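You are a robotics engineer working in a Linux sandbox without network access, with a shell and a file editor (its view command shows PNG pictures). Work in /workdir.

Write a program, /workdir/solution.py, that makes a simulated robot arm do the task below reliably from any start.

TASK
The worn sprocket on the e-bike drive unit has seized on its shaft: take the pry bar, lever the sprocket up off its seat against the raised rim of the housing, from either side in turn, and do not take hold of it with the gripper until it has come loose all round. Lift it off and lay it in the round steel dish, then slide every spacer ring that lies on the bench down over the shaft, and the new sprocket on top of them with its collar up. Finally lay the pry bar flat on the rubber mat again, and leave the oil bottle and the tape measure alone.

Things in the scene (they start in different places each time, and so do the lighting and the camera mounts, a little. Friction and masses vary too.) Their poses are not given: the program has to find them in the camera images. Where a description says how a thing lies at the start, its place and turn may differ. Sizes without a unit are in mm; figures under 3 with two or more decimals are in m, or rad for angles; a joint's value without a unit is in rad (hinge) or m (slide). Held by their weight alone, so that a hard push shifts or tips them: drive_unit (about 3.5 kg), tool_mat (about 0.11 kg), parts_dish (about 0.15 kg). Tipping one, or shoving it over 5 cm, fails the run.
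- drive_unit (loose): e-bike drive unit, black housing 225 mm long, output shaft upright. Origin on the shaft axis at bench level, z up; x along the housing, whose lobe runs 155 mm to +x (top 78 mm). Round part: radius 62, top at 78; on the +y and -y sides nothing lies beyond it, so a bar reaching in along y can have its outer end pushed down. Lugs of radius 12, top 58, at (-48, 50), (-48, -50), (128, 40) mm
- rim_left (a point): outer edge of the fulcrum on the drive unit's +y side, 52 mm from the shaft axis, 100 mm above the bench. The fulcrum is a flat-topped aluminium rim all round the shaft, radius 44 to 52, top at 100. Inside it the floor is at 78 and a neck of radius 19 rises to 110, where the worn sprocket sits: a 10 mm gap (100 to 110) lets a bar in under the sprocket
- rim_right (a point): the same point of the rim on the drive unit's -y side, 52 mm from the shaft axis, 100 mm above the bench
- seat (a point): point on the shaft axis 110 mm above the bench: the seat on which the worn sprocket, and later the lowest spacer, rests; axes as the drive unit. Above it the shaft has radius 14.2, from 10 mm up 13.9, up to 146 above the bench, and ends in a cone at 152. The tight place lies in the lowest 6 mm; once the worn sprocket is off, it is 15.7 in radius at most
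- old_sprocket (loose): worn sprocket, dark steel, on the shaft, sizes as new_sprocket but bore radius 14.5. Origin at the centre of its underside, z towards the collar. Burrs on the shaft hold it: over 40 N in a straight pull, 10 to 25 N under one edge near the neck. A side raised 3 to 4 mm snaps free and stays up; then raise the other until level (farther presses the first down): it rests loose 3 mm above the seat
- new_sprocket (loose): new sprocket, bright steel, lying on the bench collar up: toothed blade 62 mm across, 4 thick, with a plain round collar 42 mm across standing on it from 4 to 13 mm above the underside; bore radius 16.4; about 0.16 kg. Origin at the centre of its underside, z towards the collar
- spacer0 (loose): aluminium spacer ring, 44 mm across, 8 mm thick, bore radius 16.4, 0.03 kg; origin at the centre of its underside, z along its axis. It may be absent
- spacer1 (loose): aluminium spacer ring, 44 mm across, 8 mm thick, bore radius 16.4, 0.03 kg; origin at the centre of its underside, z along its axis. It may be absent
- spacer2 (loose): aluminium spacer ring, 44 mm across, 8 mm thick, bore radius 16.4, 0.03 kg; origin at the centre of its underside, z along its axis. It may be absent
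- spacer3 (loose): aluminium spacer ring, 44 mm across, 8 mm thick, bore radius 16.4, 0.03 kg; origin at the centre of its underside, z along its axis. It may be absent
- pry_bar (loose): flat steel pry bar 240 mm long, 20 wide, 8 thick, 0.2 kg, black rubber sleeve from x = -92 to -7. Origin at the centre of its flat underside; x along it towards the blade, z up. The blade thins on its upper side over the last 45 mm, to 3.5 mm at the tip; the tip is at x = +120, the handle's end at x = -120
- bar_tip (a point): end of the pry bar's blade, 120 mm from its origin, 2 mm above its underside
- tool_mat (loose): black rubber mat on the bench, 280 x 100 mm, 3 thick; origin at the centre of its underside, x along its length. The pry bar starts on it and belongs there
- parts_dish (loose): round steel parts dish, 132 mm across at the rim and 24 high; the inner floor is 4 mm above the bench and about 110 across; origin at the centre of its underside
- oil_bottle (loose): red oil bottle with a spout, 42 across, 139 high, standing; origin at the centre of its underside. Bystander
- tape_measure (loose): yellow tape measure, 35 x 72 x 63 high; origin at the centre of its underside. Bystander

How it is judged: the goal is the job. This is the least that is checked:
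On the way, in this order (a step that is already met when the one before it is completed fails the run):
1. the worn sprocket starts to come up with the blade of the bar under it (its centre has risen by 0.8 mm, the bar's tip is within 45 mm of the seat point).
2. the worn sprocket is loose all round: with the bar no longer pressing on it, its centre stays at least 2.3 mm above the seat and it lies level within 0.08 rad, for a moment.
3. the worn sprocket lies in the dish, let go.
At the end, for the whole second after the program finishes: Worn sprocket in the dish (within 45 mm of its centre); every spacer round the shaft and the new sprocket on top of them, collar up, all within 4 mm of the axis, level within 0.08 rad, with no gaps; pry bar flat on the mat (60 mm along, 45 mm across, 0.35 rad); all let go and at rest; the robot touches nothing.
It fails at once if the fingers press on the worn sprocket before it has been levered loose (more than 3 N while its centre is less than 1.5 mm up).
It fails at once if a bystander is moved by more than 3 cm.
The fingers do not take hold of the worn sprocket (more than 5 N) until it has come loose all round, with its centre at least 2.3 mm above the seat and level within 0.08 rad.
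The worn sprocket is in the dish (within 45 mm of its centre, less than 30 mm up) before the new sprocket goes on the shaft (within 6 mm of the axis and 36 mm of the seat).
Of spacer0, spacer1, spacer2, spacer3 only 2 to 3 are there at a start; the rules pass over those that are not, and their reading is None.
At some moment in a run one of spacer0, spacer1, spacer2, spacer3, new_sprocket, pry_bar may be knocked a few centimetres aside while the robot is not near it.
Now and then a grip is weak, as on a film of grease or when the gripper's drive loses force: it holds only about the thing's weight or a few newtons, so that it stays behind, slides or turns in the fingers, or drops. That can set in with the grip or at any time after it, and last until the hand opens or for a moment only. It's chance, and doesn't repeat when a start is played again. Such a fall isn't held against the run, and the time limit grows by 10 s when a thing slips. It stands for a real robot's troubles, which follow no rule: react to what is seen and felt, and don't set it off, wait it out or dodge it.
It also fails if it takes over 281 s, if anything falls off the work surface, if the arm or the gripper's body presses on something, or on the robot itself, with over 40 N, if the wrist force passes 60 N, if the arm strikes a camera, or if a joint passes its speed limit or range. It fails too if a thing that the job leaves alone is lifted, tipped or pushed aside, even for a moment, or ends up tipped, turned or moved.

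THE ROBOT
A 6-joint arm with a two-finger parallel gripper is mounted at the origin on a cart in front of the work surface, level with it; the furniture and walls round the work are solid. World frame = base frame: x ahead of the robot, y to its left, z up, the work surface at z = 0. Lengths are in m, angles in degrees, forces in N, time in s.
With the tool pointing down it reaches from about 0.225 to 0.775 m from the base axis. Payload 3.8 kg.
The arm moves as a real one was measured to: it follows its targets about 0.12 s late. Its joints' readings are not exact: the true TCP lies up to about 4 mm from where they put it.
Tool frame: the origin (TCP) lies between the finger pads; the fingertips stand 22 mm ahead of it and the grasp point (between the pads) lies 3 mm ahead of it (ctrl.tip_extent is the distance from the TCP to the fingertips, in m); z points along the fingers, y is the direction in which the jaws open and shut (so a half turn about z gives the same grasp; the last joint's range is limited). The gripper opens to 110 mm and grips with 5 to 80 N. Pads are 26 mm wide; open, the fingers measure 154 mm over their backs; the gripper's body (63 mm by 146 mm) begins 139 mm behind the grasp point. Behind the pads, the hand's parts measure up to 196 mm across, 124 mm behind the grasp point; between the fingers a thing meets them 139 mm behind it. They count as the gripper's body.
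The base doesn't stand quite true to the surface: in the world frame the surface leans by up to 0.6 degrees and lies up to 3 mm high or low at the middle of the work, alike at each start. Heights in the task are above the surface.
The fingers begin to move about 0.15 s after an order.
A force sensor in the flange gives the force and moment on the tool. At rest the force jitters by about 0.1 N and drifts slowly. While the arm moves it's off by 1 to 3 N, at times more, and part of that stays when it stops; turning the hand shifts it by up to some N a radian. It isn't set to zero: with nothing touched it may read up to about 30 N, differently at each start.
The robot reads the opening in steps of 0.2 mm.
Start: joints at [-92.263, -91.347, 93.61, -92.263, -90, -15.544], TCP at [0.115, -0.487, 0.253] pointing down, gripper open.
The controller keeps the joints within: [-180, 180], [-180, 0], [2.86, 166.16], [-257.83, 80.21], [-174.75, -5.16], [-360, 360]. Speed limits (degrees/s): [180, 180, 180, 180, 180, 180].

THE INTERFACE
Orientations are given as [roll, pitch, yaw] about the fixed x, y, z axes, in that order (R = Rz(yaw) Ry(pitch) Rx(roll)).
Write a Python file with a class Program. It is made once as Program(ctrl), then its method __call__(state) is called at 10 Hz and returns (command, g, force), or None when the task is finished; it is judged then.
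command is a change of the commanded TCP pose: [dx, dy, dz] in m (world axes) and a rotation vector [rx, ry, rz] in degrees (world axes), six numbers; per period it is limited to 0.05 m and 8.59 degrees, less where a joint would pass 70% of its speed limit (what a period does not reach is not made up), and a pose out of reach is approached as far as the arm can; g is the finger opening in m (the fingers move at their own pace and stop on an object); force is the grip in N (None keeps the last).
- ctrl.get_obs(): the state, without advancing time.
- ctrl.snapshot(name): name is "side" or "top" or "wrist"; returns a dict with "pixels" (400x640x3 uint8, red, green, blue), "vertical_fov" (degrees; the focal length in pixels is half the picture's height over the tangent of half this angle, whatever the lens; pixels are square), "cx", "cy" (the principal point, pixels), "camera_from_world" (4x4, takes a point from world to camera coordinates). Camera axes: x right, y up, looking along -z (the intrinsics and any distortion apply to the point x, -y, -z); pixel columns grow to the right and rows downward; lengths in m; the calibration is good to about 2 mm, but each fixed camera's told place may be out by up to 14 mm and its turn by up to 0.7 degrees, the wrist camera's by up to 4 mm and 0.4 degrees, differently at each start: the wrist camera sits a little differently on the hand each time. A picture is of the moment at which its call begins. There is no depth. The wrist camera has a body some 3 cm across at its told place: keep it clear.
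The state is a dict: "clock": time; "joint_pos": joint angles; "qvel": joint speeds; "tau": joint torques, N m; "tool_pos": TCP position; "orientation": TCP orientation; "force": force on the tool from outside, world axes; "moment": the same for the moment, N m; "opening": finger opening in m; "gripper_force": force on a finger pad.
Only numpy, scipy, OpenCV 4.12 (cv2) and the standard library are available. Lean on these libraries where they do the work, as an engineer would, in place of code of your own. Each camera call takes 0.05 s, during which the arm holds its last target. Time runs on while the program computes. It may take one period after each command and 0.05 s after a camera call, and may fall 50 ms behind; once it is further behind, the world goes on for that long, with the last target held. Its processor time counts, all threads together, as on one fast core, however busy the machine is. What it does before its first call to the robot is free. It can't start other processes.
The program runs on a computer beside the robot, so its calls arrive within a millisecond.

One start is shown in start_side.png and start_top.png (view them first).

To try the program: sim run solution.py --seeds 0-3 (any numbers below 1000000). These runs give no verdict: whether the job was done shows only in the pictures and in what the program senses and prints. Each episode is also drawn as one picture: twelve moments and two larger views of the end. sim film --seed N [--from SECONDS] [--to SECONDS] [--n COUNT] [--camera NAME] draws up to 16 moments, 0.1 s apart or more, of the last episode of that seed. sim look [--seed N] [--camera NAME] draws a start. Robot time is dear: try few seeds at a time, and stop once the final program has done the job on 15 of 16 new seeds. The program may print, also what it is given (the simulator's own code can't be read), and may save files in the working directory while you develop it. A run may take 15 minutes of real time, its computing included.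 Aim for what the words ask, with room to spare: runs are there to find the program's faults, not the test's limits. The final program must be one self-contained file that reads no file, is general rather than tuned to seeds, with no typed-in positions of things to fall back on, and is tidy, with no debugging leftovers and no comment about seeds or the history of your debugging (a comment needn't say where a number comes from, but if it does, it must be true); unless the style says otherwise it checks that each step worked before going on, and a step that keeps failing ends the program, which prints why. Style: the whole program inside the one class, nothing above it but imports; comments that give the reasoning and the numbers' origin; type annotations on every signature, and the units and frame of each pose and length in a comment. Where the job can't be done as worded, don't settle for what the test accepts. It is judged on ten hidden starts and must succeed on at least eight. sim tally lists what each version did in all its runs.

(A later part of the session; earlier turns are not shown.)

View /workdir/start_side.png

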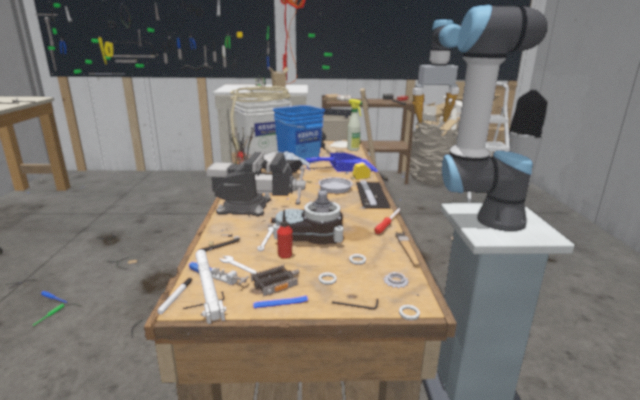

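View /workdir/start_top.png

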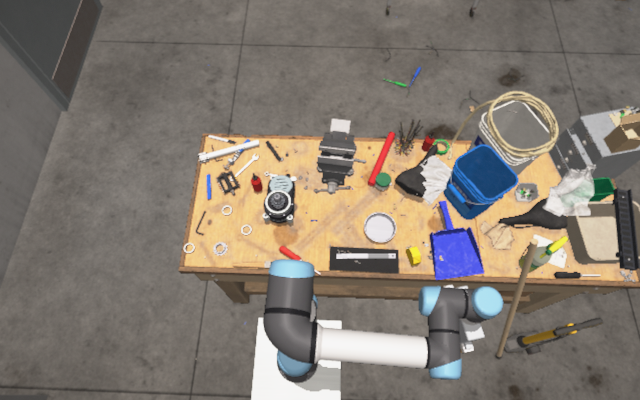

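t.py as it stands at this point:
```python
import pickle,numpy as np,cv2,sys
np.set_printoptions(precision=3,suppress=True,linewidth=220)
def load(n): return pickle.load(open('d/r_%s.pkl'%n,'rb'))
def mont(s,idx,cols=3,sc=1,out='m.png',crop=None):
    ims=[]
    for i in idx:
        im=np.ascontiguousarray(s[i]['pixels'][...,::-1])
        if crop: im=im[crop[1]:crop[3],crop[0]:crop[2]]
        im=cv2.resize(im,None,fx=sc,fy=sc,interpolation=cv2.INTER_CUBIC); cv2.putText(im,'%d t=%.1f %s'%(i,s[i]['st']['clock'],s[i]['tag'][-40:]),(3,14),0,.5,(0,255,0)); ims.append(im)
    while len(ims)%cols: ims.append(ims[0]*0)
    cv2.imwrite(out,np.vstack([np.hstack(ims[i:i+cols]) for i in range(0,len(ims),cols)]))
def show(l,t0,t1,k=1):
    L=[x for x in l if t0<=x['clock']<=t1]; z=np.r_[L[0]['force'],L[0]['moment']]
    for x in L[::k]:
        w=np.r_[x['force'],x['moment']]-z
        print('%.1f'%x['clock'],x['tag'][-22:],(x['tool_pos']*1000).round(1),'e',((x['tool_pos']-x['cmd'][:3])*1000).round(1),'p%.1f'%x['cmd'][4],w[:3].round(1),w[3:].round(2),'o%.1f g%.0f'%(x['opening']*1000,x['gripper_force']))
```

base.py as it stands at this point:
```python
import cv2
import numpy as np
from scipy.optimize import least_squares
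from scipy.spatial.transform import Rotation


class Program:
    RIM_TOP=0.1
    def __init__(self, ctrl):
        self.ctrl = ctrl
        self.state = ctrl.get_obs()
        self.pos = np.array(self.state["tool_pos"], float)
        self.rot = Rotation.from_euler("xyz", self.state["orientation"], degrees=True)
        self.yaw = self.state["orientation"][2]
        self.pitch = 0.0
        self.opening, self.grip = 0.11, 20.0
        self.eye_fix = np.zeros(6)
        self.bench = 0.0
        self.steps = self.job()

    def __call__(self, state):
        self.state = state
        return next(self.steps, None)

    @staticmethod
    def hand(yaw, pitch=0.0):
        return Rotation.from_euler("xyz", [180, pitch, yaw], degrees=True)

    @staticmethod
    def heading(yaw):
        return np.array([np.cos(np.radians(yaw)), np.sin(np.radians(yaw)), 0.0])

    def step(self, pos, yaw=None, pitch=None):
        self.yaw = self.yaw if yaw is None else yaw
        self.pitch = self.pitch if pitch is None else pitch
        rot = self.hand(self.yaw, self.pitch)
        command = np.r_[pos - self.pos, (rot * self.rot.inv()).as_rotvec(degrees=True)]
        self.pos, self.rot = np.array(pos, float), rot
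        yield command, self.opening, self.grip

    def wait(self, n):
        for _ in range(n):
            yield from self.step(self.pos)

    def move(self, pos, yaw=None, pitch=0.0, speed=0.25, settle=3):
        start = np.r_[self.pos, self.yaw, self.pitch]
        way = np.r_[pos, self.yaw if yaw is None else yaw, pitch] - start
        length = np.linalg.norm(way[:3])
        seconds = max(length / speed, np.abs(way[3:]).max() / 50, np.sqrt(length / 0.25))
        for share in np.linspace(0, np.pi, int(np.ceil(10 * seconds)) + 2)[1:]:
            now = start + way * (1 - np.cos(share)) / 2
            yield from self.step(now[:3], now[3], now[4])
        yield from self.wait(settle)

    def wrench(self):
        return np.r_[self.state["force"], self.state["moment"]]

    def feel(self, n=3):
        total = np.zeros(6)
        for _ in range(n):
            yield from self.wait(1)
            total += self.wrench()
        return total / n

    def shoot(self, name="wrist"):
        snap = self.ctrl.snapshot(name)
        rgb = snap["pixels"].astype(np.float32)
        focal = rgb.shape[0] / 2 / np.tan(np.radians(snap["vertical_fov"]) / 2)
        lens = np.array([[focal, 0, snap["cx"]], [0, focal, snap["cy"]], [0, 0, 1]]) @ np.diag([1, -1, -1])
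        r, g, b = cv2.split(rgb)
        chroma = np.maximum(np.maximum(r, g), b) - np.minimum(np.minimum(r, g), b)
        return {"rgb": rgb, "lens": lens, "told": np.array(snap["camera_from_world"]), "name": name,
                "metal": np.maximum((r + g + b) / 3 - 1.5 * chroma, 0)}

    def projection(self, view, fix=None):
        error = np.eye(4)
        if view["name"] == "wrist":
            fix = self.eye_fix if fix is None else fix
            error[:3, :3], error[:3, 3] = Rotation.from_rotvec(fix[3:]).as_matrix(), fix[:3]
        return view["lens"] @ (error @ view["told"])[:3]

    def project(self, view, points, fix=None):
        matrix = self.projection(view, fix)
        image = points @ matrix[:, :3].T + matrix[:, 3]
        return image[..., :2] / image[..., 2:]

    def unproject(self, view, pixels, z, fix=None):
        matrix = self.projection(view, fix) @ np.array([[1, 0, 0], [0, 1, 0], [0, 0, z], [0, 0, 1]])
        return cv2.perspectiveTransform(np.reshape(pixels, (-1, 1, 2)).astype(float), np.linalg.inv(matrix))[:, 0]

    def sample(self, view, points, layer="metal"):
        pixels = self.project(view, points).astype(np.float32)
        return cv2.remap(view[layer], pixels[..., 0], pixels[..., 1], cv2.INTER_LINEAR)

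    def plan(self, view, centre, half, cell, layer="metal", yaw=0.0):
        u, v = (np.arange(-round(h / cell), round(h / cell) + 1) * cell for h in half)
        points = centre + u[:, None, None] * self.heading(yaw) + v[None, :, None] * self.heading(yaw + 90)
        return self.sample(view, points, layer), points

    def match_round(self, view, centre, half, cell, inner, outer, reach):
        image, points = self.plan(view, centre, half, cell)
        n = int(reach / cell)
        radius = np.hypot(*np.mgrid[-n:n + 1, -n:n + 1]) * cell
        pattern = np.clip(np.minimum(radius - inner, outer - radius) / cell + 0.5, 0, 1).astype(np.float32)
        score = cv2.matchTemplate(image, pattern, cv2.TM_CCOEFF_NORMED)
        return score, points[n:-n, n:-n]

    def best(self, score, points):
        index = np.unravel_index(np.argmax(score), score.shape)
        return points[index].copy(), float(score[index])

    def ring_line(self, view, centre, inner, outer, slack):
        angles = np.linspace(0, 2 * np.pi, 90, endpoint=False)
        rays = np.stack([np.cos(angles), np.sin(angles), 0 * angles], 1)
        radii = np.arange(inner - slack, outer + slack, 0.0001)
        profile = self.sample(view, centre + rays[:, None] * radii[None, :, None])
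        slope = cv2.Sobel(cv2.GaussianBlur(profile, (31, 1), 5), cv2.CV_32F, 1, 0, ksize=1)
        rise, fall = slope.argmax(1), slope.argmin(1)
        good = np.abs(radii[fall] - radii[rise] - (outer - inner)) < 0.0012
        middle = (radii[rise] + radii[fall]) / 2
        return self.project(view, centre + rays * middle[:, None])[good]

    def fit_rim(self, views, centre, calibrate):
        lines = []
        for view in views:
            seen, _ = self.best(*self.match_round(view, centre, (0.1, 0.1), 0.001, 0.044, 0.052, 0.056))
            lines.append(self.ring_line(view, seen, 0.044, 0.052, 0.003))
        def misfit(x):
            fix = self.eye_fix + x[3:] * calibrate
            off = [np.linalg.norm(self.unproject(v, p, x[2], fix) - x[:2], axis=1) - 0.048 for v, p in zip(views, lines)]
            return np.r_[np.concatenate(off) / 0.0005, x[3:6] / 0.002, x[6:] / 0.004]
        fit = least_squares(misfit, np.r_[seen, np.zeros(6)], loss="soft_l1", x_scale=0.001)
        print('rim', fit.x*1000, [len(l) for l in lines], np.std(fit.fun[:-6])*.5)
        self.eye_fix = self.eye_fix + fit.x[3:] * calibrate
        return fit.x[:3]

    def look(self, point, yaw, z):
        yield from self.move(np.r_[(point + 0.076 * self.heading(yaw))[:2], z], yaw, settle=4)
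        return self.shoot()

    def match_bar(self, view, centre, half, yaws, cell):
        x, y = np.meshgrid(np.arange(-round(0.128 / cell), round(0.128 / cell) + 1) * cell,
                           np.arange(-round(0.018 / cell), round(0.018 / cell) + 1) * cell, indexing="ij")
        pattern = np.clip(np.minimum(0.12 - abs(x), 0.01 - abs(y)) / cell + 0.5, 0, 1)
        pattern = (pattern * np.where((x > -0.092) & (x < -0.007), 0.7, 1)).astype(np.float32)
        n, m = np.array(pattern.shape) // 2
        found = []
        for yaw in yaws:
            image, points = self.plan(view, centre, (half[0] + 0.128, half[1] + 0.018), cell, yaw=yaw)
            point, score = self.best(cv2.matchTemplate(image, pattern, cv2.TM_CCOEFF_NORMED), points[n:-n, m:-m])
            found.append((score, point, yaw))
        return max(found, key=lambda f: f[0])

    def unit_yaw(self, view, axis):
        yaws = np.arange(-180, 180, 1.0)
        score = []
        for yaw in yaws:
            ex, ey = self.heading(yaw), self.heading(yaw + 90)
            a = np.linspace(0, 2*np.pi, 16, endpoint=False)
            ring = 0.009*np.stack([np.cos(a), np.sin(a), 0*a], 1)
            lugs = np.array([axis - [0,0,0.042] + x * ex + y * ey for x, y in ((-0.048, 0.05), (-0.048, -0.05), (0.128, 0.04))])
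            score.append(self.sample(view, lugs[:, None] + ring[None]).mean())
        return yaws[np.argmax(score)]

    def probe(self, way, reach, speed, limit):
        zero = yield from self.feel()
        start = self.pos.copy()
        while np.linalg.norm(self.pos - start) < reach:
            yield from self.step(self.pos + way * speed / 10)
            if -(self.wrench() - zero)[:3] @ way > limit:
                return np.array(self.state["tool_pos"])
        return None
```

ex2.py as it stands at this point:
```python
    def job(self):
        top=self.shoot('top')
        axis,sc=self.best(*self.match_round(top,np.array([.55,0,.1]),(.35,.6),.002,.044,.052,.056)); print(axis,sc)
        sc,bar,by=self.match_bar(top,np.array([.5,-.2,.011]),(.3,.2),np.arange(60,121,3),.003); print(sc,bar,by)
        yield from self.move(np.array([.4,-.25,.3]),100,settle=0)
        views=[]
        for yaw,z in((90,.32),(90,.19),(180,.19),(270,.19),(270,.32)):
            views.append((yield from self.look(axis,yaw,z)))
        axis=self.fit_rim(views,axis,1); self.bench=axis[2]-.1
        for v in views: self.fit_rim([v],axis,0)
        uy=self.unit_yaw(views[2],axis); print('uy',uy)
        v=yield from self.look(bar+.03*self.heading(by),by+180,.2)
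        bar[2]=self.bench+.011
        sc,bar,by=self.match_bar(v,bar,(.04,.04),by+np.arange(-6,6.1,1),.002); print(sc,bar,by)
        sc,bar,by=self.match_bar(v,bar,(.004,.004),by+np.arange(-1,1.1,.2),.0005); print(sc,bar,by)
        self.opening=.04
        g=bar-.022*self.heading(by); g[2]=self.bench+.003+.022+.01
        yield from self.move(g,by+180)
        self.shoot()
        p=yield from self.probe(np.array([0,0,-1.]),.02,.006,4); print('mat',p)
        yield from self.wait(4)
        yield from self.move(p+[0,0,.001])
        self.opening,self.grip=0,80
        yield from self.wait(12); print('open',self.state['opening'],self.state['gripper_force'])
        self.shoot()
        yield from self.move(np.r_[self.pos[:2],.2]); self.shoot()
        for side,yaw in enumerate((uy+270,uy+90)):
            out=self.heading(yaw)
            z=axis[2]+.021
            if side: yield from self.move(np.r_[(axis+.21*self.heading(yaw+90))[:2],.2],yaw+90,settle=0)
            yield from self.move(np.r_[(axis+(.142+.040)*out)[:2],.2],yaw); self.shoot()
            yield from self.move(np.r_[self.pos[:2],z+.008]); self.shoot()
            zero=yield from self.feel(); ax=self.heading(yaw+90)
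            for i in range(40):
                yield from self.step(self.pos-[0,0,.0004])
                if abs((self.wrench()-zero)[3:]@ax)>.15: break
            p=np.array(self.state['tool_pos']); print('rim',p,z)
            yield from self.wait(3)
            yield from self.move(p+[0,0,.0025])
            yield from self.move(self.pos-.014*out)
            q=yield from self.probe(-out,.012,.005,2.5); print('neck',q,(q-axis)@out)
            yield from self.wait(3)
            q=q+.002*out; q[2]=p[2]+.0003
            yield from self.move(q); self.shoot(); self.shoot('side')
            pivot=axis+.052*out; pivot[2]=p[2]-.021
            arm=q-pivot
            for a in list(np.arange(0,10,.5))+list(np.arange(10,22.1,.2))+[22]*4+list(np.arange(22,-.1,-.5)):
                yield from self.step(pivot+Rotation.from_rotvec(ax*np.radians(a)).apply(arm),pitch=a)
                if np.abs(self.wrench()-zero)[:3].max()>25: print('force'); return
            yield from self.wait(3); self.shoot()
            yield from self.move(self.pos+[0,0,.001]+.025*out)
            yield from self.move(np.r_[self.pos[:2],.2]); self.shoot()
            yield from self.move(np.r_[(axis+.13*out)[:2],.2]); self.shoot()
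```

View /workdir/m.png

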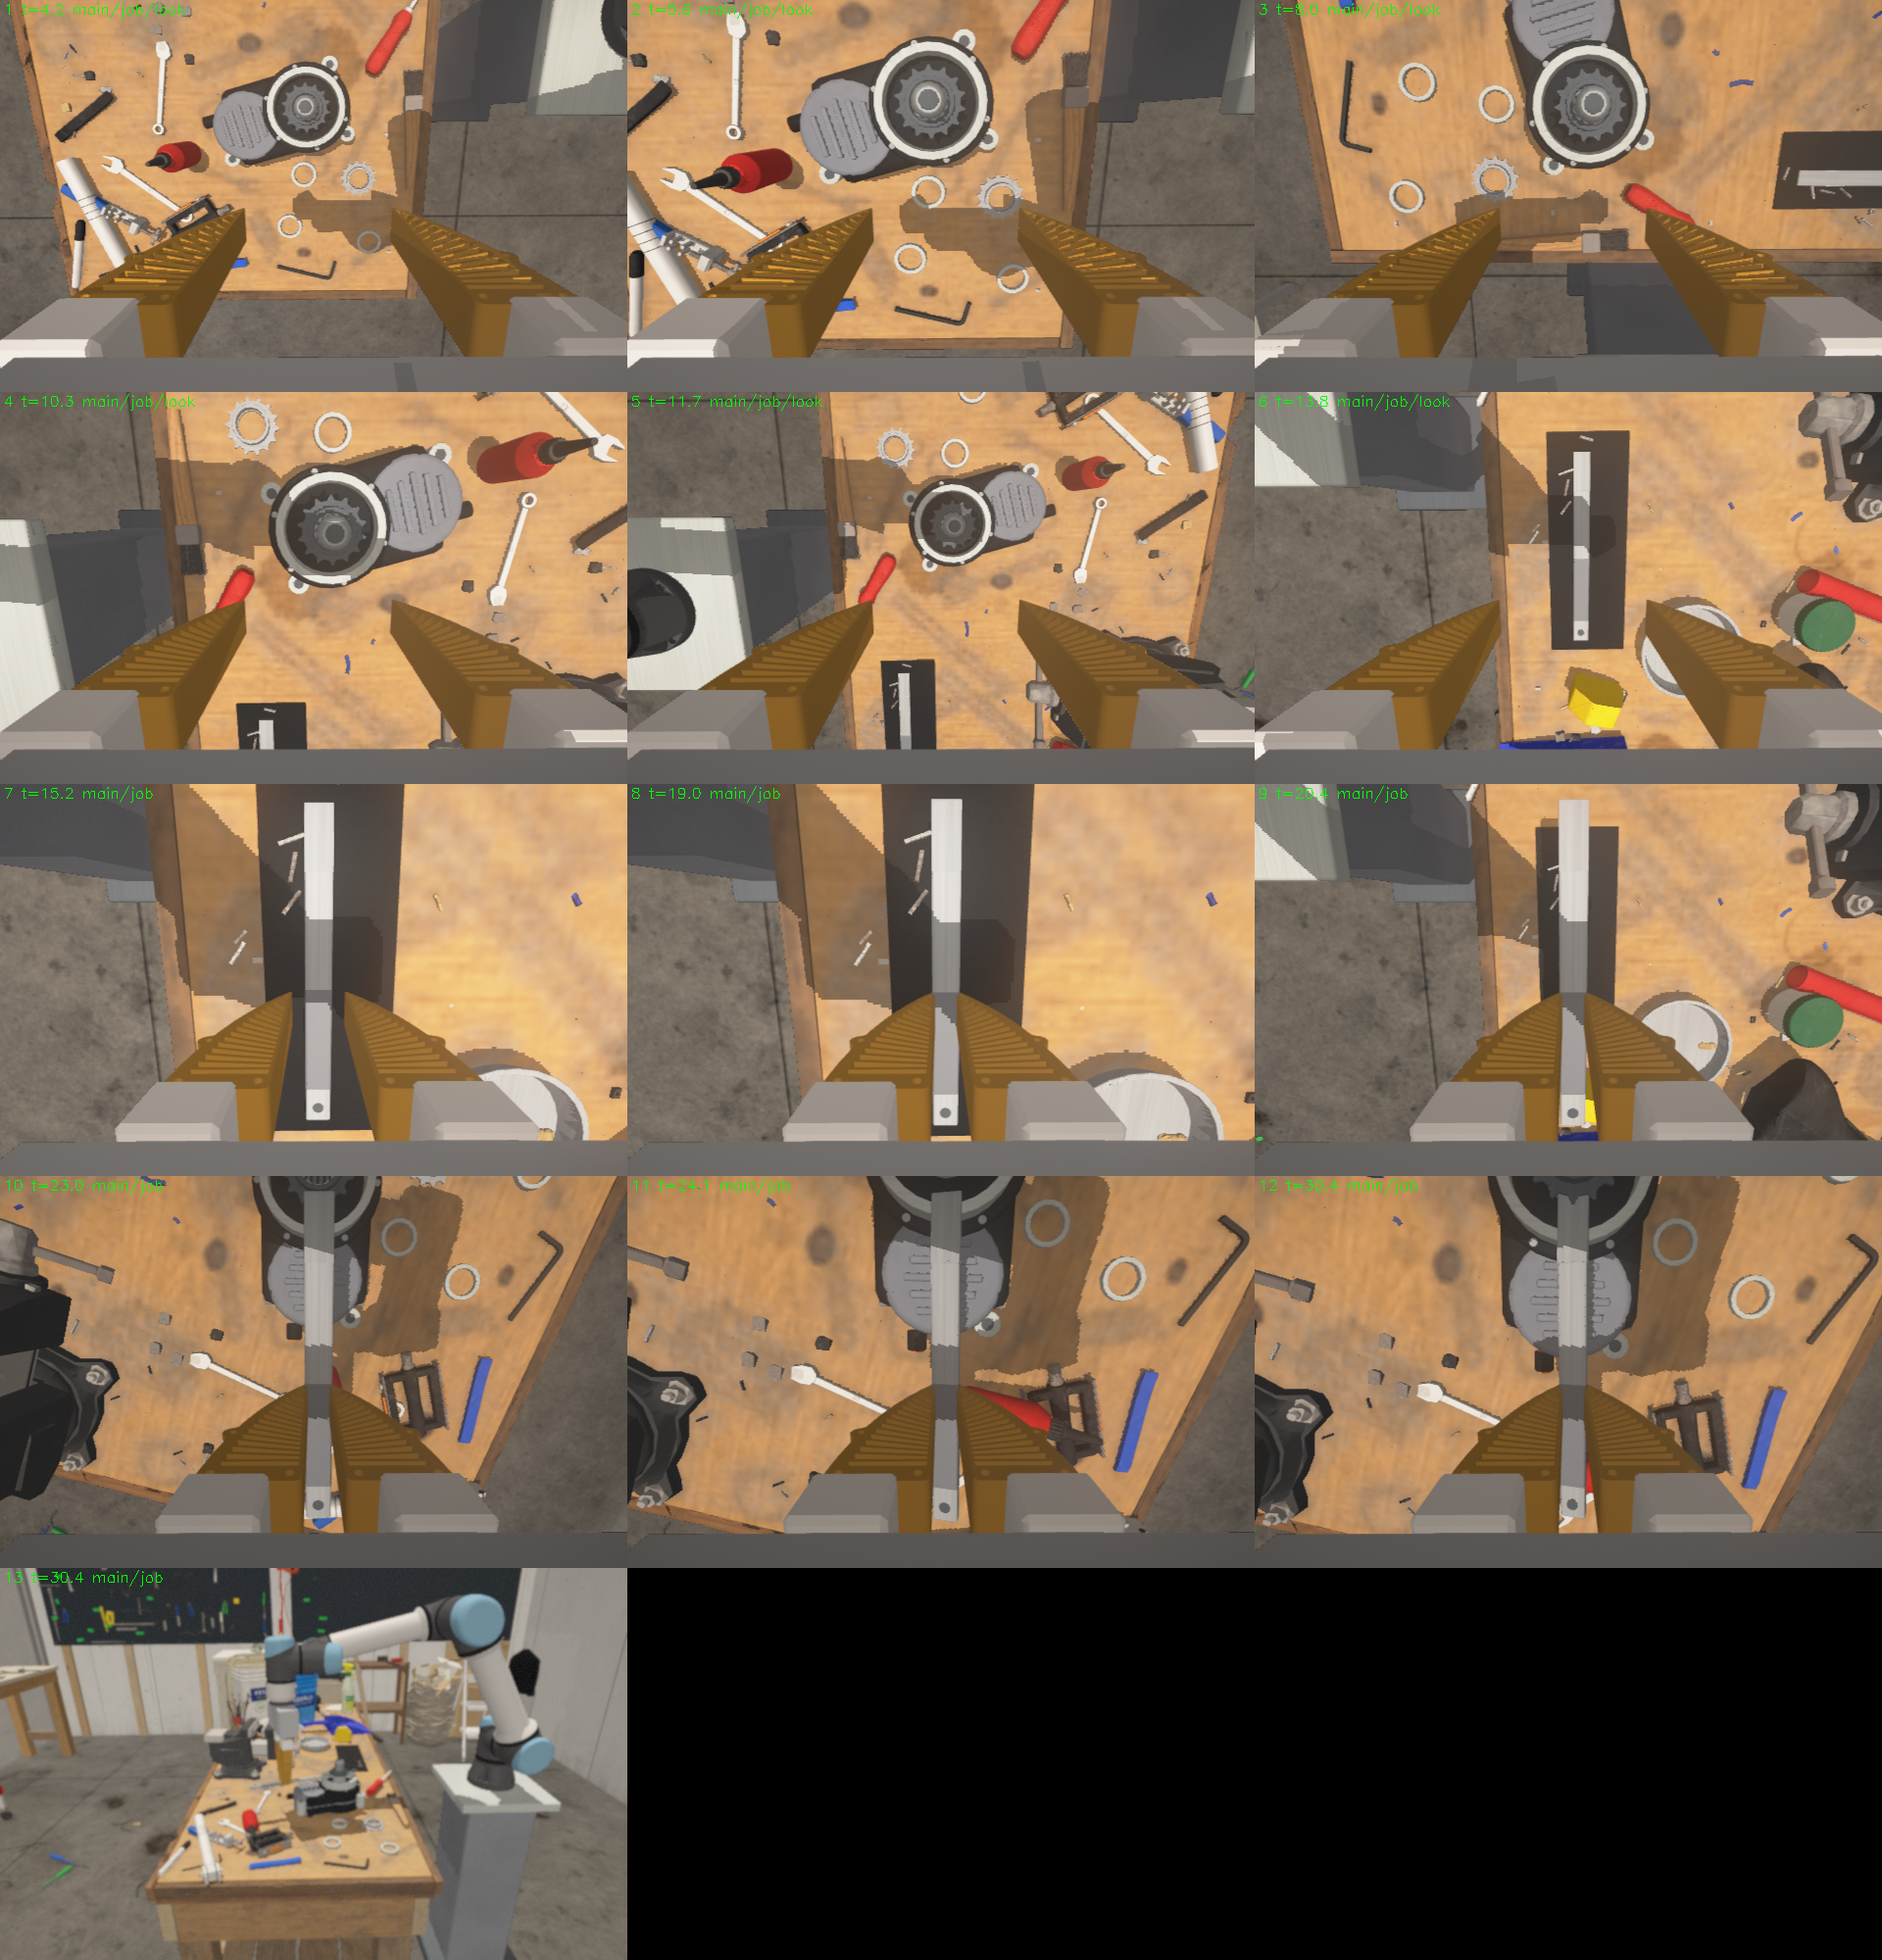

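```bash
cd /workdir; cat >> t.py <<'E'
import importlib
def prog(mod='base'):
    P=importlib.import_module(mod).Program
    class C:
        tip_extent=.022
        def get_obs(s): return dict(tool_pos=np.zeros(3),orientation=np.array([180,0,90.]),clock=0)
        def snapshot(s,n): return s.d
    if not hasattr(P,'job'): P.job=lambda s:iter(())
    c=C(); p=P(c)
    def view(d):
        c.d=d; p.state=d['st']; p.eye_fix=d.get('fix',np.zeros(6)); return p.shoot(d['name'])
    return p,view
E
python3 -c "
from t import *
l,s=load('01423'); p,view=prog()
ims=[]
for i,z in ((1,.076),(4,.076)):
  v=view(s[i]); p.eye_fix=s[-1]['fix']
  im,_=p.plan(v,np.array([.525,.152,z])+.04*p.heading(14),(.14,.1),.0004,'rgb',14); im=im.astype(np.uint8)[...,::-1].copy()
  for x in range(-80,181,20): cv2.putText(im,'-%d'%x,(240,int((x+100)/.4)+4),0,.4,(0,255,0))
  ims.append(im)
v=view(s[2]); p.eye_fix=s[-1]['fix']
im,_=p.plan(v,np.array([.525,.152,.112]),(.07,.07),.0002,'rgb',14); ims.append(im.astype(np.uint8)[...,::-1])
cv2.imwrite('m.png',np.hstack(ims))
"
```

View /workdir/m.png

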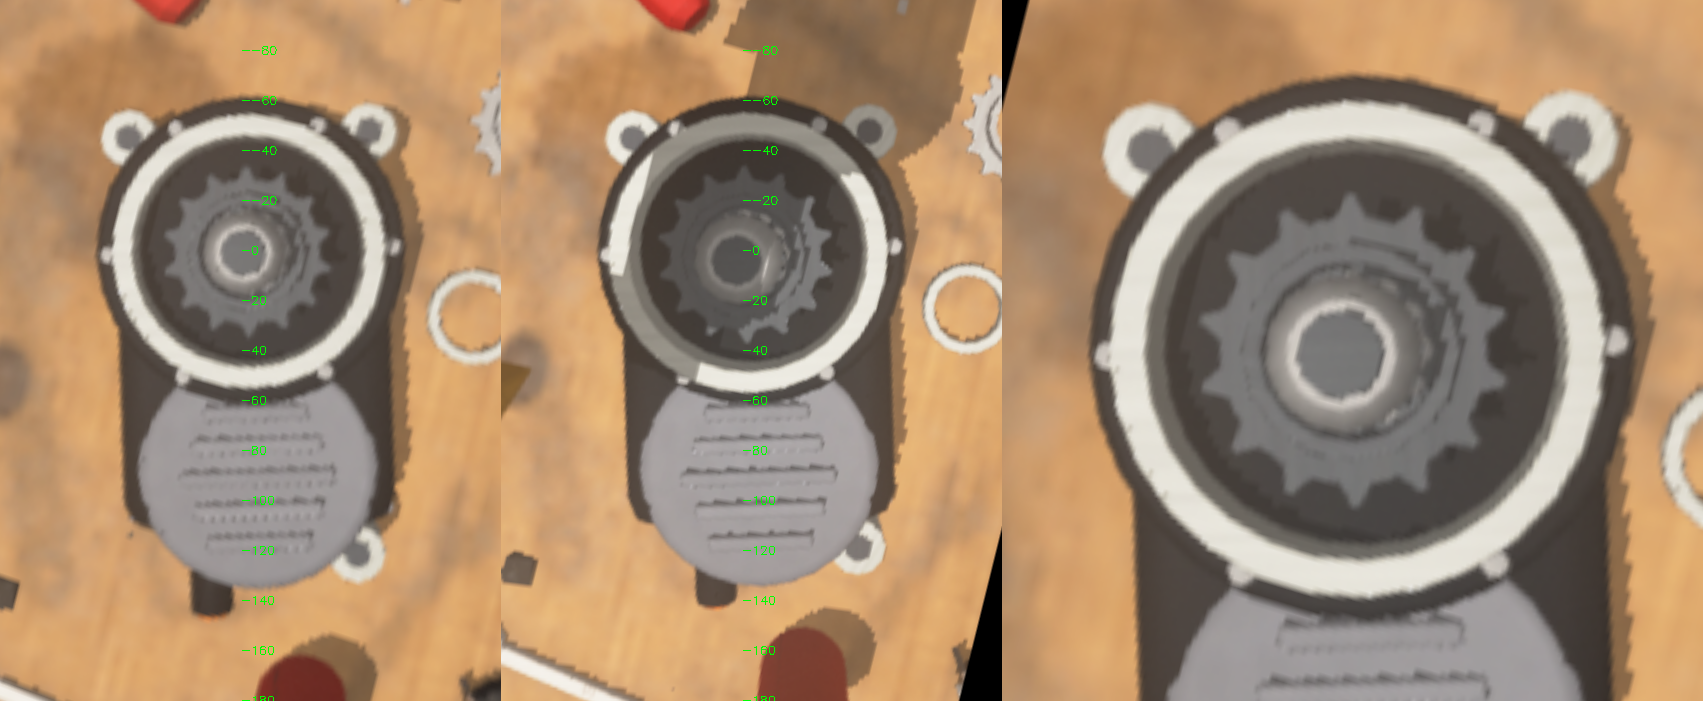

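```bash
cd /workdir; python3 - <<'E'
s=open('base.py').read()
a=s.index('    def unit_yaw'); b=s.index('    def probe')
s=s[:a]+'''    def unit_yaw(self, views, axis):
        yaws = np.arange(-180, 180, 1.0)
        x, y = np.mgrid[0.064:0.135:0.002, -0.048:0.048:0.002]
        cover = (x + 1j * y)[np.hypot(x - 0.087, y) < 0.047]
        spots = np.exp(1j * np.radians(yaws))[:, None] * cover
        points = axis + np.stack([spots.real, spots.imag, np.full(spots.shape, -0.024)], -1)
        return yaws[np.argmax(sum(np.minimum(self.sample(view, points), 130).mean(1) for view in views))]

'''+s[b:]
open('base.py','w').write(s)
s=open('ex2.py').read()
s=s.replace("unit_yaw(views[2],axis)","unit_yaw(views,axis)").replace("        for v in views: self.fit_rim([v],axis,0)\n","")
s=s.replace("np.arange(10,22.1,.2))+[22]*4+list(np.arange(22,","np.arange(10,24.1,.2))+[24]*4+list(np.arange(24,")
s=s.replace("                if np.abs(self.wrench()-zero)[:3].max()>25: print('force'); return\n","                if np.abs(self.wrench()-zero)[:3].max()>20: print('force'); return\n")
s=s.replace("q[2]=p[2]+.0003","q[2]=p[2]-.0003")
s+="""            yield from self.move(np.r_[(axis+.21*out)[:2],.25],yaw); self.shoot()
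"""
open('ex2.py','w').write(s)
E
cat base.py ex2.py harness.py > dev.py; time sim run dev.py --seeds 1
```

```text
seed 1: ran (33.01 s, 0.11 s of it while the program computed)
  peaks (forces smoothed over 0.04 s; joint_speed as a share of its limit): {'wrist_N': 12.7, 'joint_speed': 0.45}
  printed:
    log d/r_01423.pkl
    [0.512 0.168 0.1  ] 0.7305124998092651
    0.9464260935783386 [ 0.428 -0.221  0.011] 90
    rim [524.9994 152.0817  98.1164  -0.9756  -0.9405  -0.1987  -1.1638   0.9136   0.1901] [90, 85, 87, 80, 85] 0.20251483302778078
    uy 16.0
    0.9070422649383545 [ 0.442  -0.241   0.0091] 90.0
    0.8991078734397888 [ 0.4415 -0.241   0.0091] 90.2
    mat [ 0.4417 -0.2631  0.0256]
    open 0.01786 10.321949918288738
    rim [ 0.5752 -0.0228  0.1116] 0.11911642545444125
    Traceback (most recent call last):
      File "/workdir/dev.py", line 248, in __call__
        try: r=_P.__call__(s,st)
               ~~~~~~~~~~~^^^^^^
      File "/workdir/dev.py", line 23, in __call__
        return next(self.steps, None)
      File "/workdir/dev.py", line 209, in job
        q=yield from self.probe(-out,.012,.005,2.5); print('neck',q,(q-axis)@out)
                                                                     ~^~~~~
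    TypeError: unsupported operand type(s) for -: 'NoneType' and 'float'
seed 1 drawn, picture: /workdir/pics/film_3_1.png
1 run

real	1m27.853s
user	0m0.023s
sys	0m0.011s
```

```bash
cd /workdir; python3 -c "
from t import *
l,s=load('01423'); mont(s,range(7,len(s))); show(l,17.7,24,2)"
```

View /workdir/m.png

```text
17.7 move/wait [ 441.7 -263.1   26.4] e [-0.   0.  -0.2] p0.0 [0. 0. 0.] [0. 0. 0.] o40.1 g0
17.9 move/wait [ 441.7 -263.1   26.6] e [-0.  0. -0.] p0.0 [0.2 0.1 0.4] [-0.    0.02 -0.  ] o40.1 g0
18.1 wait [ 441.7 -263.1   26.6] e [-0.  0.  0.] p0.0 [0.1 0.3 0.4] [0.   0.02 0.  ] o31.0 g0
18.3 wait [ 441.6 -263.1   26.6] e [-0.1 -0.   0. ] p0.0 [-0.3 -0.   0.7] [0.02 0.16 0.  ] o16.3 g80
18.5 wait [ 441.6 -263.1   26.6] e [-0.  0. -0.] p0.0 [-0.2  0.   0.5] [-0.01  0.07  0.  ] o17.9 g10
18.7 wait [ 441.7 -263.1   26.6] e [-0.  0.  0.] p0.0 [-0.2 -0.   0.4] [ 0.01  0.07 -0.01] o17.9 g10
18.9 wait [ 441.6 -263.1   26.6] e [-0. -0.  0.] p0.0 [-0.   0.   0.3] [ 0.    0.07 -0.  ] o17.9 g10
19.1 wait [ 441.6 -263.1   26.6] e [-0.  0. -0.] p0.0 [-0.4 -0.1  0.5] [-0.01  0.07 -0.  ] o17.9 g10
19.4 move [ 441.5 -262.9   31.8] e [ -0.2   0.2 -11.4] p0.0 [ 1.  -0.2 -2.7] [ 0.01 -0.11  0.02] o16.2 g10
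19.6 move [ 441.7 -263.1   61.2] e [ -0.   -0.  -25.3] p0.0 [ 0.5 -0.6 -1.3] [0.   0.02 0.01] o0.4 g0
19.8 move [ 442.  -263.5  110.3] e [  0.3  -0.4 -29.8] p0.0 [ 1.1 -0.7  0.2] [0.01 0.01 0.03] o0.4 g0
20.0 move [ 442.1 -263.5  160.6] e [  0.4  -0.4 -22.9] p0.0 [0.1 0.1 0.8] [0.01 0.01 0.  ] o0.4 g0
20.2 move [ 442.  -263.4  192.8] e [ 0.3 -0.3 -7.2] p0.0 [0.1 0.2 1.6] [-0.    0.01  0.  ] o0.4 g0
20.4 move/wait [ 441.7 -263.2  199.8] e [ 0.1 -0.1 -0.2] p0.0 [-0.2 -0.1 -0.5] [0.01 0.02 0.01] o0.4 g0
20.6 move [ 442.1 -262.4  200. ] e [-1.9 -3.4 -0. ] p0.0 [-0.2 -1.5 -0.5] [-0.07  0.06  0.02] o0.4 g0
20.8 move [ 450.9 -246.8  200. ] e [-10.3 -18.9  -0. ] p0.0 [-1.  -2.1 -0.1] [-0.18  0.1   0.01] o0.4 g0
21.0 move [ 474.5 -205.1  200. ] e [-16.7 -31.    0. ] p0.0 [-0.1 -0.1  0.8] [-0.11  0.08  0.01] o0.4 g0
21.2 move [ 507.1 -146.8  200.1] e [-18.6 -34.9   0.1] p0.0 [-1.6 -0.9 -0.6] [-0.02  0.03  0.  ] o0.4 g0
21.4 move [540.  -87.5 200.1] e [-15.7 -29.4   0.1] p0.0 [-0.2 -1.4  0.5] [ 0.09 -0.01 -0.01] o0.4 g0
21.6 move [564.3 -42.8 200. ] e [ -8.6 -15.9   0. ] p0.0 [-1.5 -0.8  0.4] [ 0.17 -0.05 -0.02] o0.4 g0
21.8 move/wait [574.3 -24.4 200. ] e [-0.9 -1.6 -0. ] p0.0 [-0.4 -0.5  0.7] [ 0.13 -0.02 -0.01] o0.4 g0
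22.0 move/wait [575.1 -22.9 199.9] e [-0.1 -0.  -0.1] p0.0 [-1.2 -1.2 -0. ] [ 0.01  0.04 -0.02] o0.4 g0
22.3 move [575.3 -22.9 195.6] e [0.2 0.  9.4] p0.0 [-0.1 -0.8  1.5] [ 0.    0.02 -0.01] o0.4 g0
22.5 move [575.4 -22.9 172.9] e [ 0.2 -0.1 17.4] p0.0 [ 0.1 -1.7  0.6] [ 0.    0.03 -0.01] o0.4 g0
22.7 move [575.1 -22.9 143.2] e [-0.  -0.  12.5] p0.0 [-0.6 -1.8  0.4] [ 0.01  0.04 -0.01] o0.4 g0
22.9 move/wait [575.  -22.9 128.4] e [-0.1  0.   1.3] p0.0 [-0.4 -0.6  0.4] [-0.    0.03 -0.  ] o0.4 g0
23.1 move/wait [575.1 -22.9 127.1] e [-0.  0.  0.] p0.0 [-1.1 -0.4  0.7] [-0.    0.04 -0.01] o0.4 g0
23.3 feel/wait [575.1 -22.9 127.1] e [-0.  0.  0.] p0.0 [-0.9 -0.8  0.7] [ 0.    0.03 -0.03] o0.4 g0
23.5  [575.1 -22.8 127. ] e [-0.   0.   0.3] p0.0 [-0.9 -0.5  0.9] [-0.01  0.04 -0.02] o0.4 g0
23.7  [575.2 -22.8 126.4] e [0.  0.  0.5] p0.0 [-0.5 -0.7  0.5] [-0.01  0.03 -0.01] o0.4 g0
23.9  [575.2 -22.9 125.6] e [ 0.  -0.   0.5] p0.0 [-0.7 -0.8  0.4] [-0.    0.04 -0.01] o0.4 g0
```

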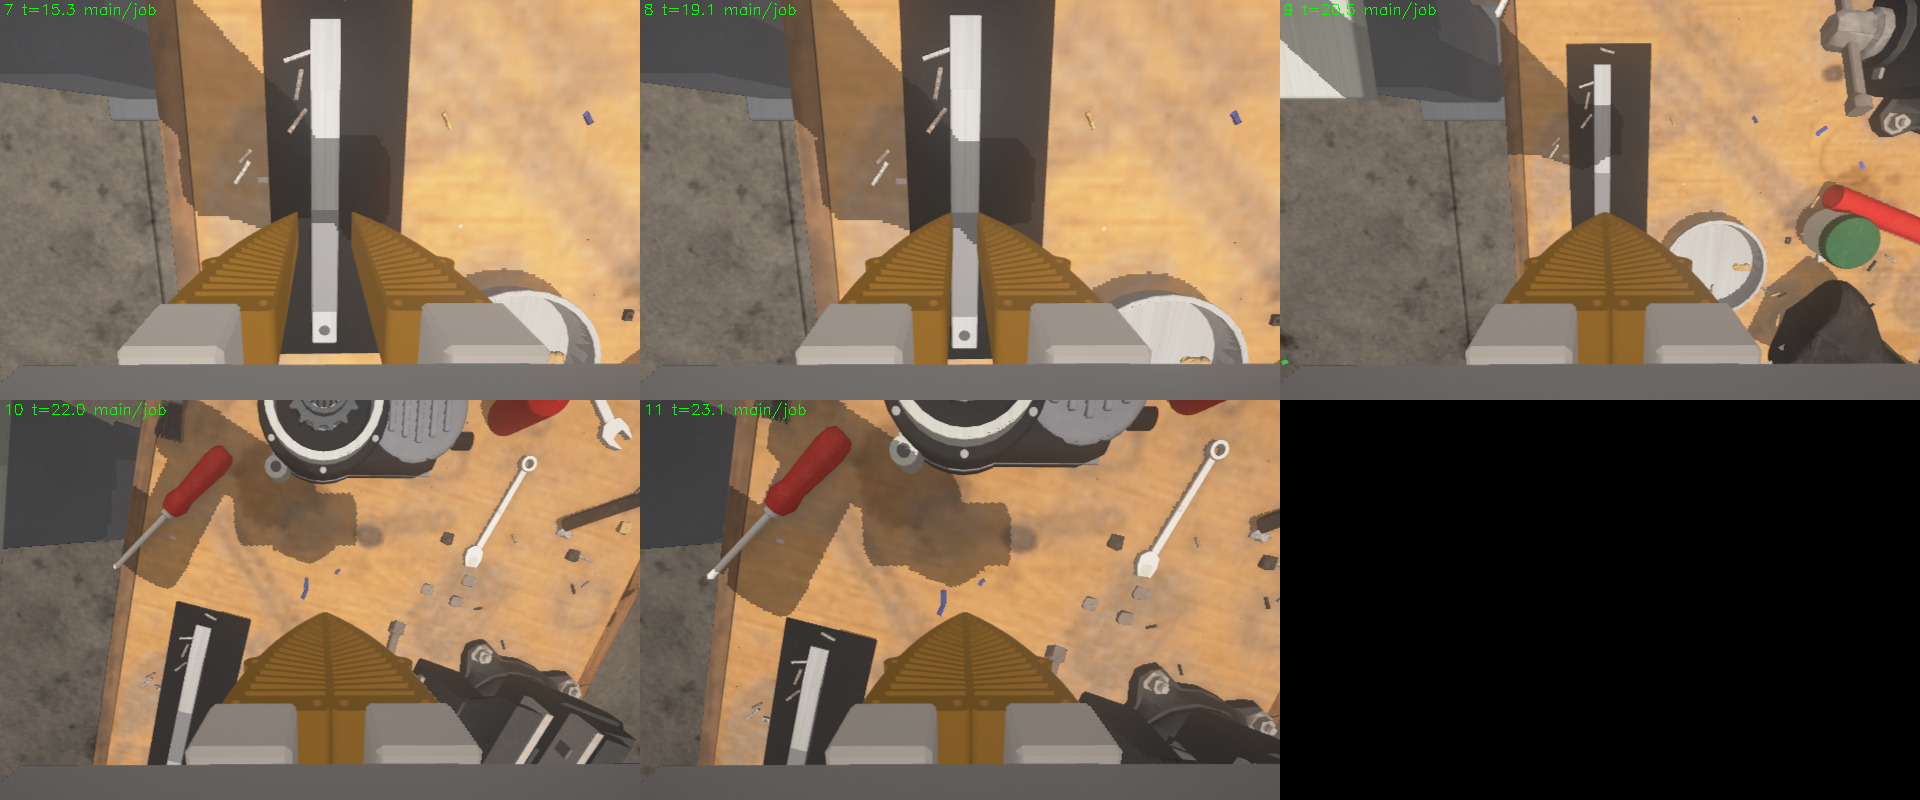

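```bash
cd /workdir; time sim run dev.py --seeds 1; python3 -c "
from t import *
l,s=load('01423'); mont(s,range(9,len(s))); show(l,22.5,44,2)"
```

View /workdir/m.png

```text
seed 1: ran (32.99 s, 0.09 s of it while the program computed)
  peaks (forces smoothed over 0.04 s; joint_speed as a share of its limit): {'wrist_N': 12.7, 'joint_speed': 0.45}
  printed:
    log d/r_01423.pkl
    [0.512 0.168 0.1  ] 0.7305124998092651
    0.9464260935783386 [ 0.428 -0.221  0.011] 90
    rim [524.9994 152.0817  98.1164  -0.9756  -0.9405  -0.1987  -1.1638   0.9136   0.1901] [90, 85, 87, 80, 85] 0.20251483302778078
    uy 16.0
    0.9069923758506775 [ 0.442  -0.241   0.0091] 90.0
    0.8989845514297485 [ 0.4415 -0.241   0.0091] 90.2
    mat [ 0.4417 -0.2631  0.0256]
    open 0.0171 16.251268833875656
    rim [ 0.5752 -0.0228  0.1116] 0.11911642545444125
    Traceback (most recent call last):
      File "/workdir/dev.py", line 248, in __call__
        try: r=_P.__call__(s,st)
               ~~~~~~~~~~~^^^^^^
      File "/workdir/dev.py", line 23, in __call__
        return next(self.steps, None)
      File "/workdir/dev.py", line 209, in job
        q=yield from self.probe(-out,.012,.005,2.5); print('neck',q,(q-axis)@out)
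                                                                     ~^~~~~
    TypeError: unsupported operand type(s) for -: 'NoneType' and 'float'
seed 1 drawn, picture: /workdir/pics/film_4_1.png
1 run
22.5 move [575.2 -22.9 157.3] e [ 0.1 -0.  16.4] p0.0 [0. 0. 0.] [0. 0. 0.] o7.2 g80
22.7 move [574.9 -22.8 132.9] e [-0.3  0.1  5.8] p0.0 [-0.1 -0.9 -1. ] [-0.    0.01  0.  ] o7.2 g80
22.9 move/wait [575.1 -22.8 127.2] e [-0.1  0.   0.1] p0.0 [0.5 0.3 2.3] [ 0.   -0.09 -0.01] o3.2 g0
23.2 feel/wait [575.2 -22.9 127.1] e [-0.  0.  0.] p0.0 [-0.3  0.4  2.2] [ 0.04  0.02 -0.02] o0.4 g0
23.4 feel/wait [575.2 -22.9 127.1] e [ 0. -0.  0.] p0.0 [-0.3  0.3  2.2] [ 0.04  0.02 -0.01] o0.4 g0
23.6  [575.1 -22.9 126.7] e [-0.   0.   0.4] p0.0 [-0.4  0.5  2.3] [0.04 0.01 0.  ] o0.4 g0
23.8  [575.2 -22.9 126. ] e [-0.  -0.   0.4] p0.0 [-0.2  0.1  2.2] [ 0.05  0.01 -0.01] o0.4 g0
24.0  [575.2 -22.9 125.2] e [ 0.  -0.   0.5] p0.0 [-0.1  0.4  1.8] [ 0.05  0.02 -0.  ] o0.4 g0
24.2  [575.2 -22.8 124.4] e [0.  0.  0.4] p0.0 [-0.4 -0.1  2.2] [ 0.05  0.02 -0.01] o0.4 g0
24.4  [575.2 -22.9 123.6] e [-0.  -0.   0.4] p0.0 [-0.7  0.   1.8] [ 0.05  0.02 -0.01] o0.4 g0
24.6  [575.1 -22.8 122.8] e [-0.   0.   0.4] p0.0 [-0.2 -0.2  1.5] [ 0.05  0.01 -0.01] o0.4 g0
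24.8  [575.1 -22.9 122. ] e [-0.   0.   0.4] p0.0 [-0.2  0.1  1.9] [ 0.04  0.01 -0.01] o0.4 g0
25.0  [575.1 -22.9 121.2] e [-0.  -0.   0.5] p0.0 [-0.   0.   1.6] [0.04 0.01 0.01] o0.4 g0
25.2  [575.2 -22.9 120.4] e [-0.   0.   0.4] p0.0 [ 0.3 -0.2  2.1] [ 0.05  0.   -0.01] o0.4 g0
25.4  [575.2 -22.9 119.6] e [-0.   0.   0.5] p0.0 [-0.5  0.1  2. ] [ 0.05  0.01 -0.01] o0.4 g0
25.6  [575.1 -22.9 118.8] e [-0.  -0.   0.4] p0.0 [-0.2  0.2  1.9] [ 0.04  0.01 -0.  ] o0.4 g0
25.8  [575.2 -22.8 118. ] e [0.  0.  0.5] p0.0 [ 0.1 -0.   1.7] [0.05 0.01 0.01] o0.4 g0
26.0  [575.2 -22.9 117.2] e [-0.  -0.   0.4] p0.0 [ 0.1 -0.1  2.1] [0.04 0.01 0.  ] o0.4 g0
26.2  [575.1 -22.9 116.4] e [-0.  -0.   0.5] p0.0 [-0.3 -0.1  1.5] [ 0.04  0.01 -0.01] o0.4 g0
26.4  [575.2 -22.9 115.6] e [0.  0.  0.5] p0.0 [-0.1 -0.2  1.6] [0.05 0.02 0.01] o0.4 g0
26.6  [575.1 -22.9 114.7] e [-0.   0.   0.4] p0.0 [-0.3 -0.1  1.5] [ 0.04  0.01 -0.  ] o0.4 g0
26.8  [575.2 -22.9 114. ] e [-0.   0.   0.5] p0.0 [-0.2 -0.3  2. ] [ 0.04  0.02 -0.  ] o0.4 g0
27.0  [575.2 -22.9 113.2] e [-0.   0.   0.5] p0.0 [-0.1 -0.   1.7] [ 0.05  0.02 -0.01] o0.4 g0
27.2  [575.1 -22.9 112.3] e [-0.  -0.   0.4] p0.0 [-0.2 -0.4  1.8] [ 0.05  0.   -0.01] o0.4 g0
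27.4  [575.2 -22.8 111.6] e [0.  0.  0.5] p0.0 [-0.4 -0.1  1.5] [ 0.06  0.01 -0.01] o0.4 g0
27.6 wait [575.1 -22.9 111.1] e [-0.  0.  0.] p0.0 [-0.3 -0.5  1.4] [ 0.05  0.01 -0.  ] o0.4 g0
27.8 move [575.1 -22.8 111.2] e [-0.   0.  -0.6] p0.0 [-0.3 -0.3  1.7] [ 0.05  0.01 -0.01] o0.4 g0
28.0 move [575.2 -22.9 113.1] e [ 0. -0. -1.] p0.0 [-0.1  0.2  1.6] [ 0.05  0.01 -0.01] o0.4 g0
28.2 move/wait [575.2 -22.8 114. ] e [ 0.  0. -0.] p0.0 [0.2 0.  1.5] [ 0.06 -0.    0.  ] o0.4 g0
28.4 move [575.1 -22.5 114.1] e [ 0.5 -1.6 -0. ] p0.0 [ 0.5 -1.   1.5] [0. 0. 0.] o0.4 g0
28.6 move [573.4 -16.5 114.1] e [ 1.5 -5.2  0. ] p0.0 [ 0.  -0.5  1.8] [ 0.04  0.01 -0.01] o0.4 g0
28.8 move/wait [571.5 -10.1 114.1] e [ 0.2 -0.7  0. ] p0.0 [ 0.2 -0.2  1.9] [ 0.1   0.02 -0.  ] o0.4 g0
29.0 move/wait [571.3  -9.4 114.1] e [-0. -0.  0.] p0.0 [-0.  -0.2  1.3] [ 0.05  0.01 -0.01] o0.4 g0
29.2 probe/feel/wait [571.3  -9.4 114. ] e [-0.  0. -0.] p0.0 [ 0.1 -0.2  1.2] [ 0.05  0.01 -0.  ] o0.4 g0
29.4 probe [571.3  -9.3 114.1] e [ 0.1 -0.4  0. ] p0.0 [ 0.3 -0.1  1.6] [ 0.03 -0.    0.  ] o0.4 g0
29.6 probe [571.   -8.5 114.1] e [ 0.1 -0.5  0. ] p0.0 [ 0.5 -0.4  1.6] [0.06 0.01 0.01] o0.4 g0
29.8 probe [570.8  -7.5 114.1] e [ 0.2 -0.5  0. ] p0.0 [-0.2 -0.4  1.5] [0.05 0.02 0.01] o0.4 g0
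30.0 probe [570.5  -6.5 114.1] e [ 0.2 -0.5  0. ] p0.0 [-0.1 -0.3  1.5] [ 0.04  0.01 -0.  ] o0.4 g0
30.2 probe [570.2  -5.6 114.1] e [ 0.2 -0.5  0.1] p0.0 [-0.5 -0.4  1.6] [0.04 0.02 0.01] o0.4 g0
30.4 probe [570.   -4.7 114.1] e [ 0.2 -0.6  0. ] p0.0 [-0.4  0.2  1.5] [ 0.05  0.   -0.  ] o0.4 g0
30.6 probe [569.7  -3.7 114.1] e [ 0.1 -0.5  0. ] p0.0 [ 0.  -0.1  1.5] [ 0.04  0.01 -0.01] o0.4 g0
30.8 probe [569.4  -2.7 114.1] e [ 0.1 -0.5 -0. ] p0.0 [-0.2 -0.2  1.9] [ 0.05  0.02 -0.  ] o0.4 g0
31.0 probe [569.1  -1.7 114.1] e [ 0.1 -0.5  0. ] p0.0 [ 0.2 -0.7  1.6] [0.06 0.   0.  ] o0.4 g0
31.2 probe [568.8  -0.8 114.1] e [ 0.1 -0.5 -0. ] p0.0 [-0.  -0.3  1.4] [0.04 0.01 0.  ] o0.4 g0
31.4 probe [568.6   0.2 114.1] e [ 0.1 -0.5 -0. ] p0.0 [-0.3 -0.5  1.7] [ 0.05  0.01 -0.  ] o0.4 g0
31.6 probe [568.3   1.1 114.1] e [ 0.2 -0.5  0. ] p0.0 [-0.5 -0.5  1.7] [ 0.04  0.01 -0.01] o0.4 g0

real	1m28.472s
user	0m0.036s
sys	0m0.000s
```

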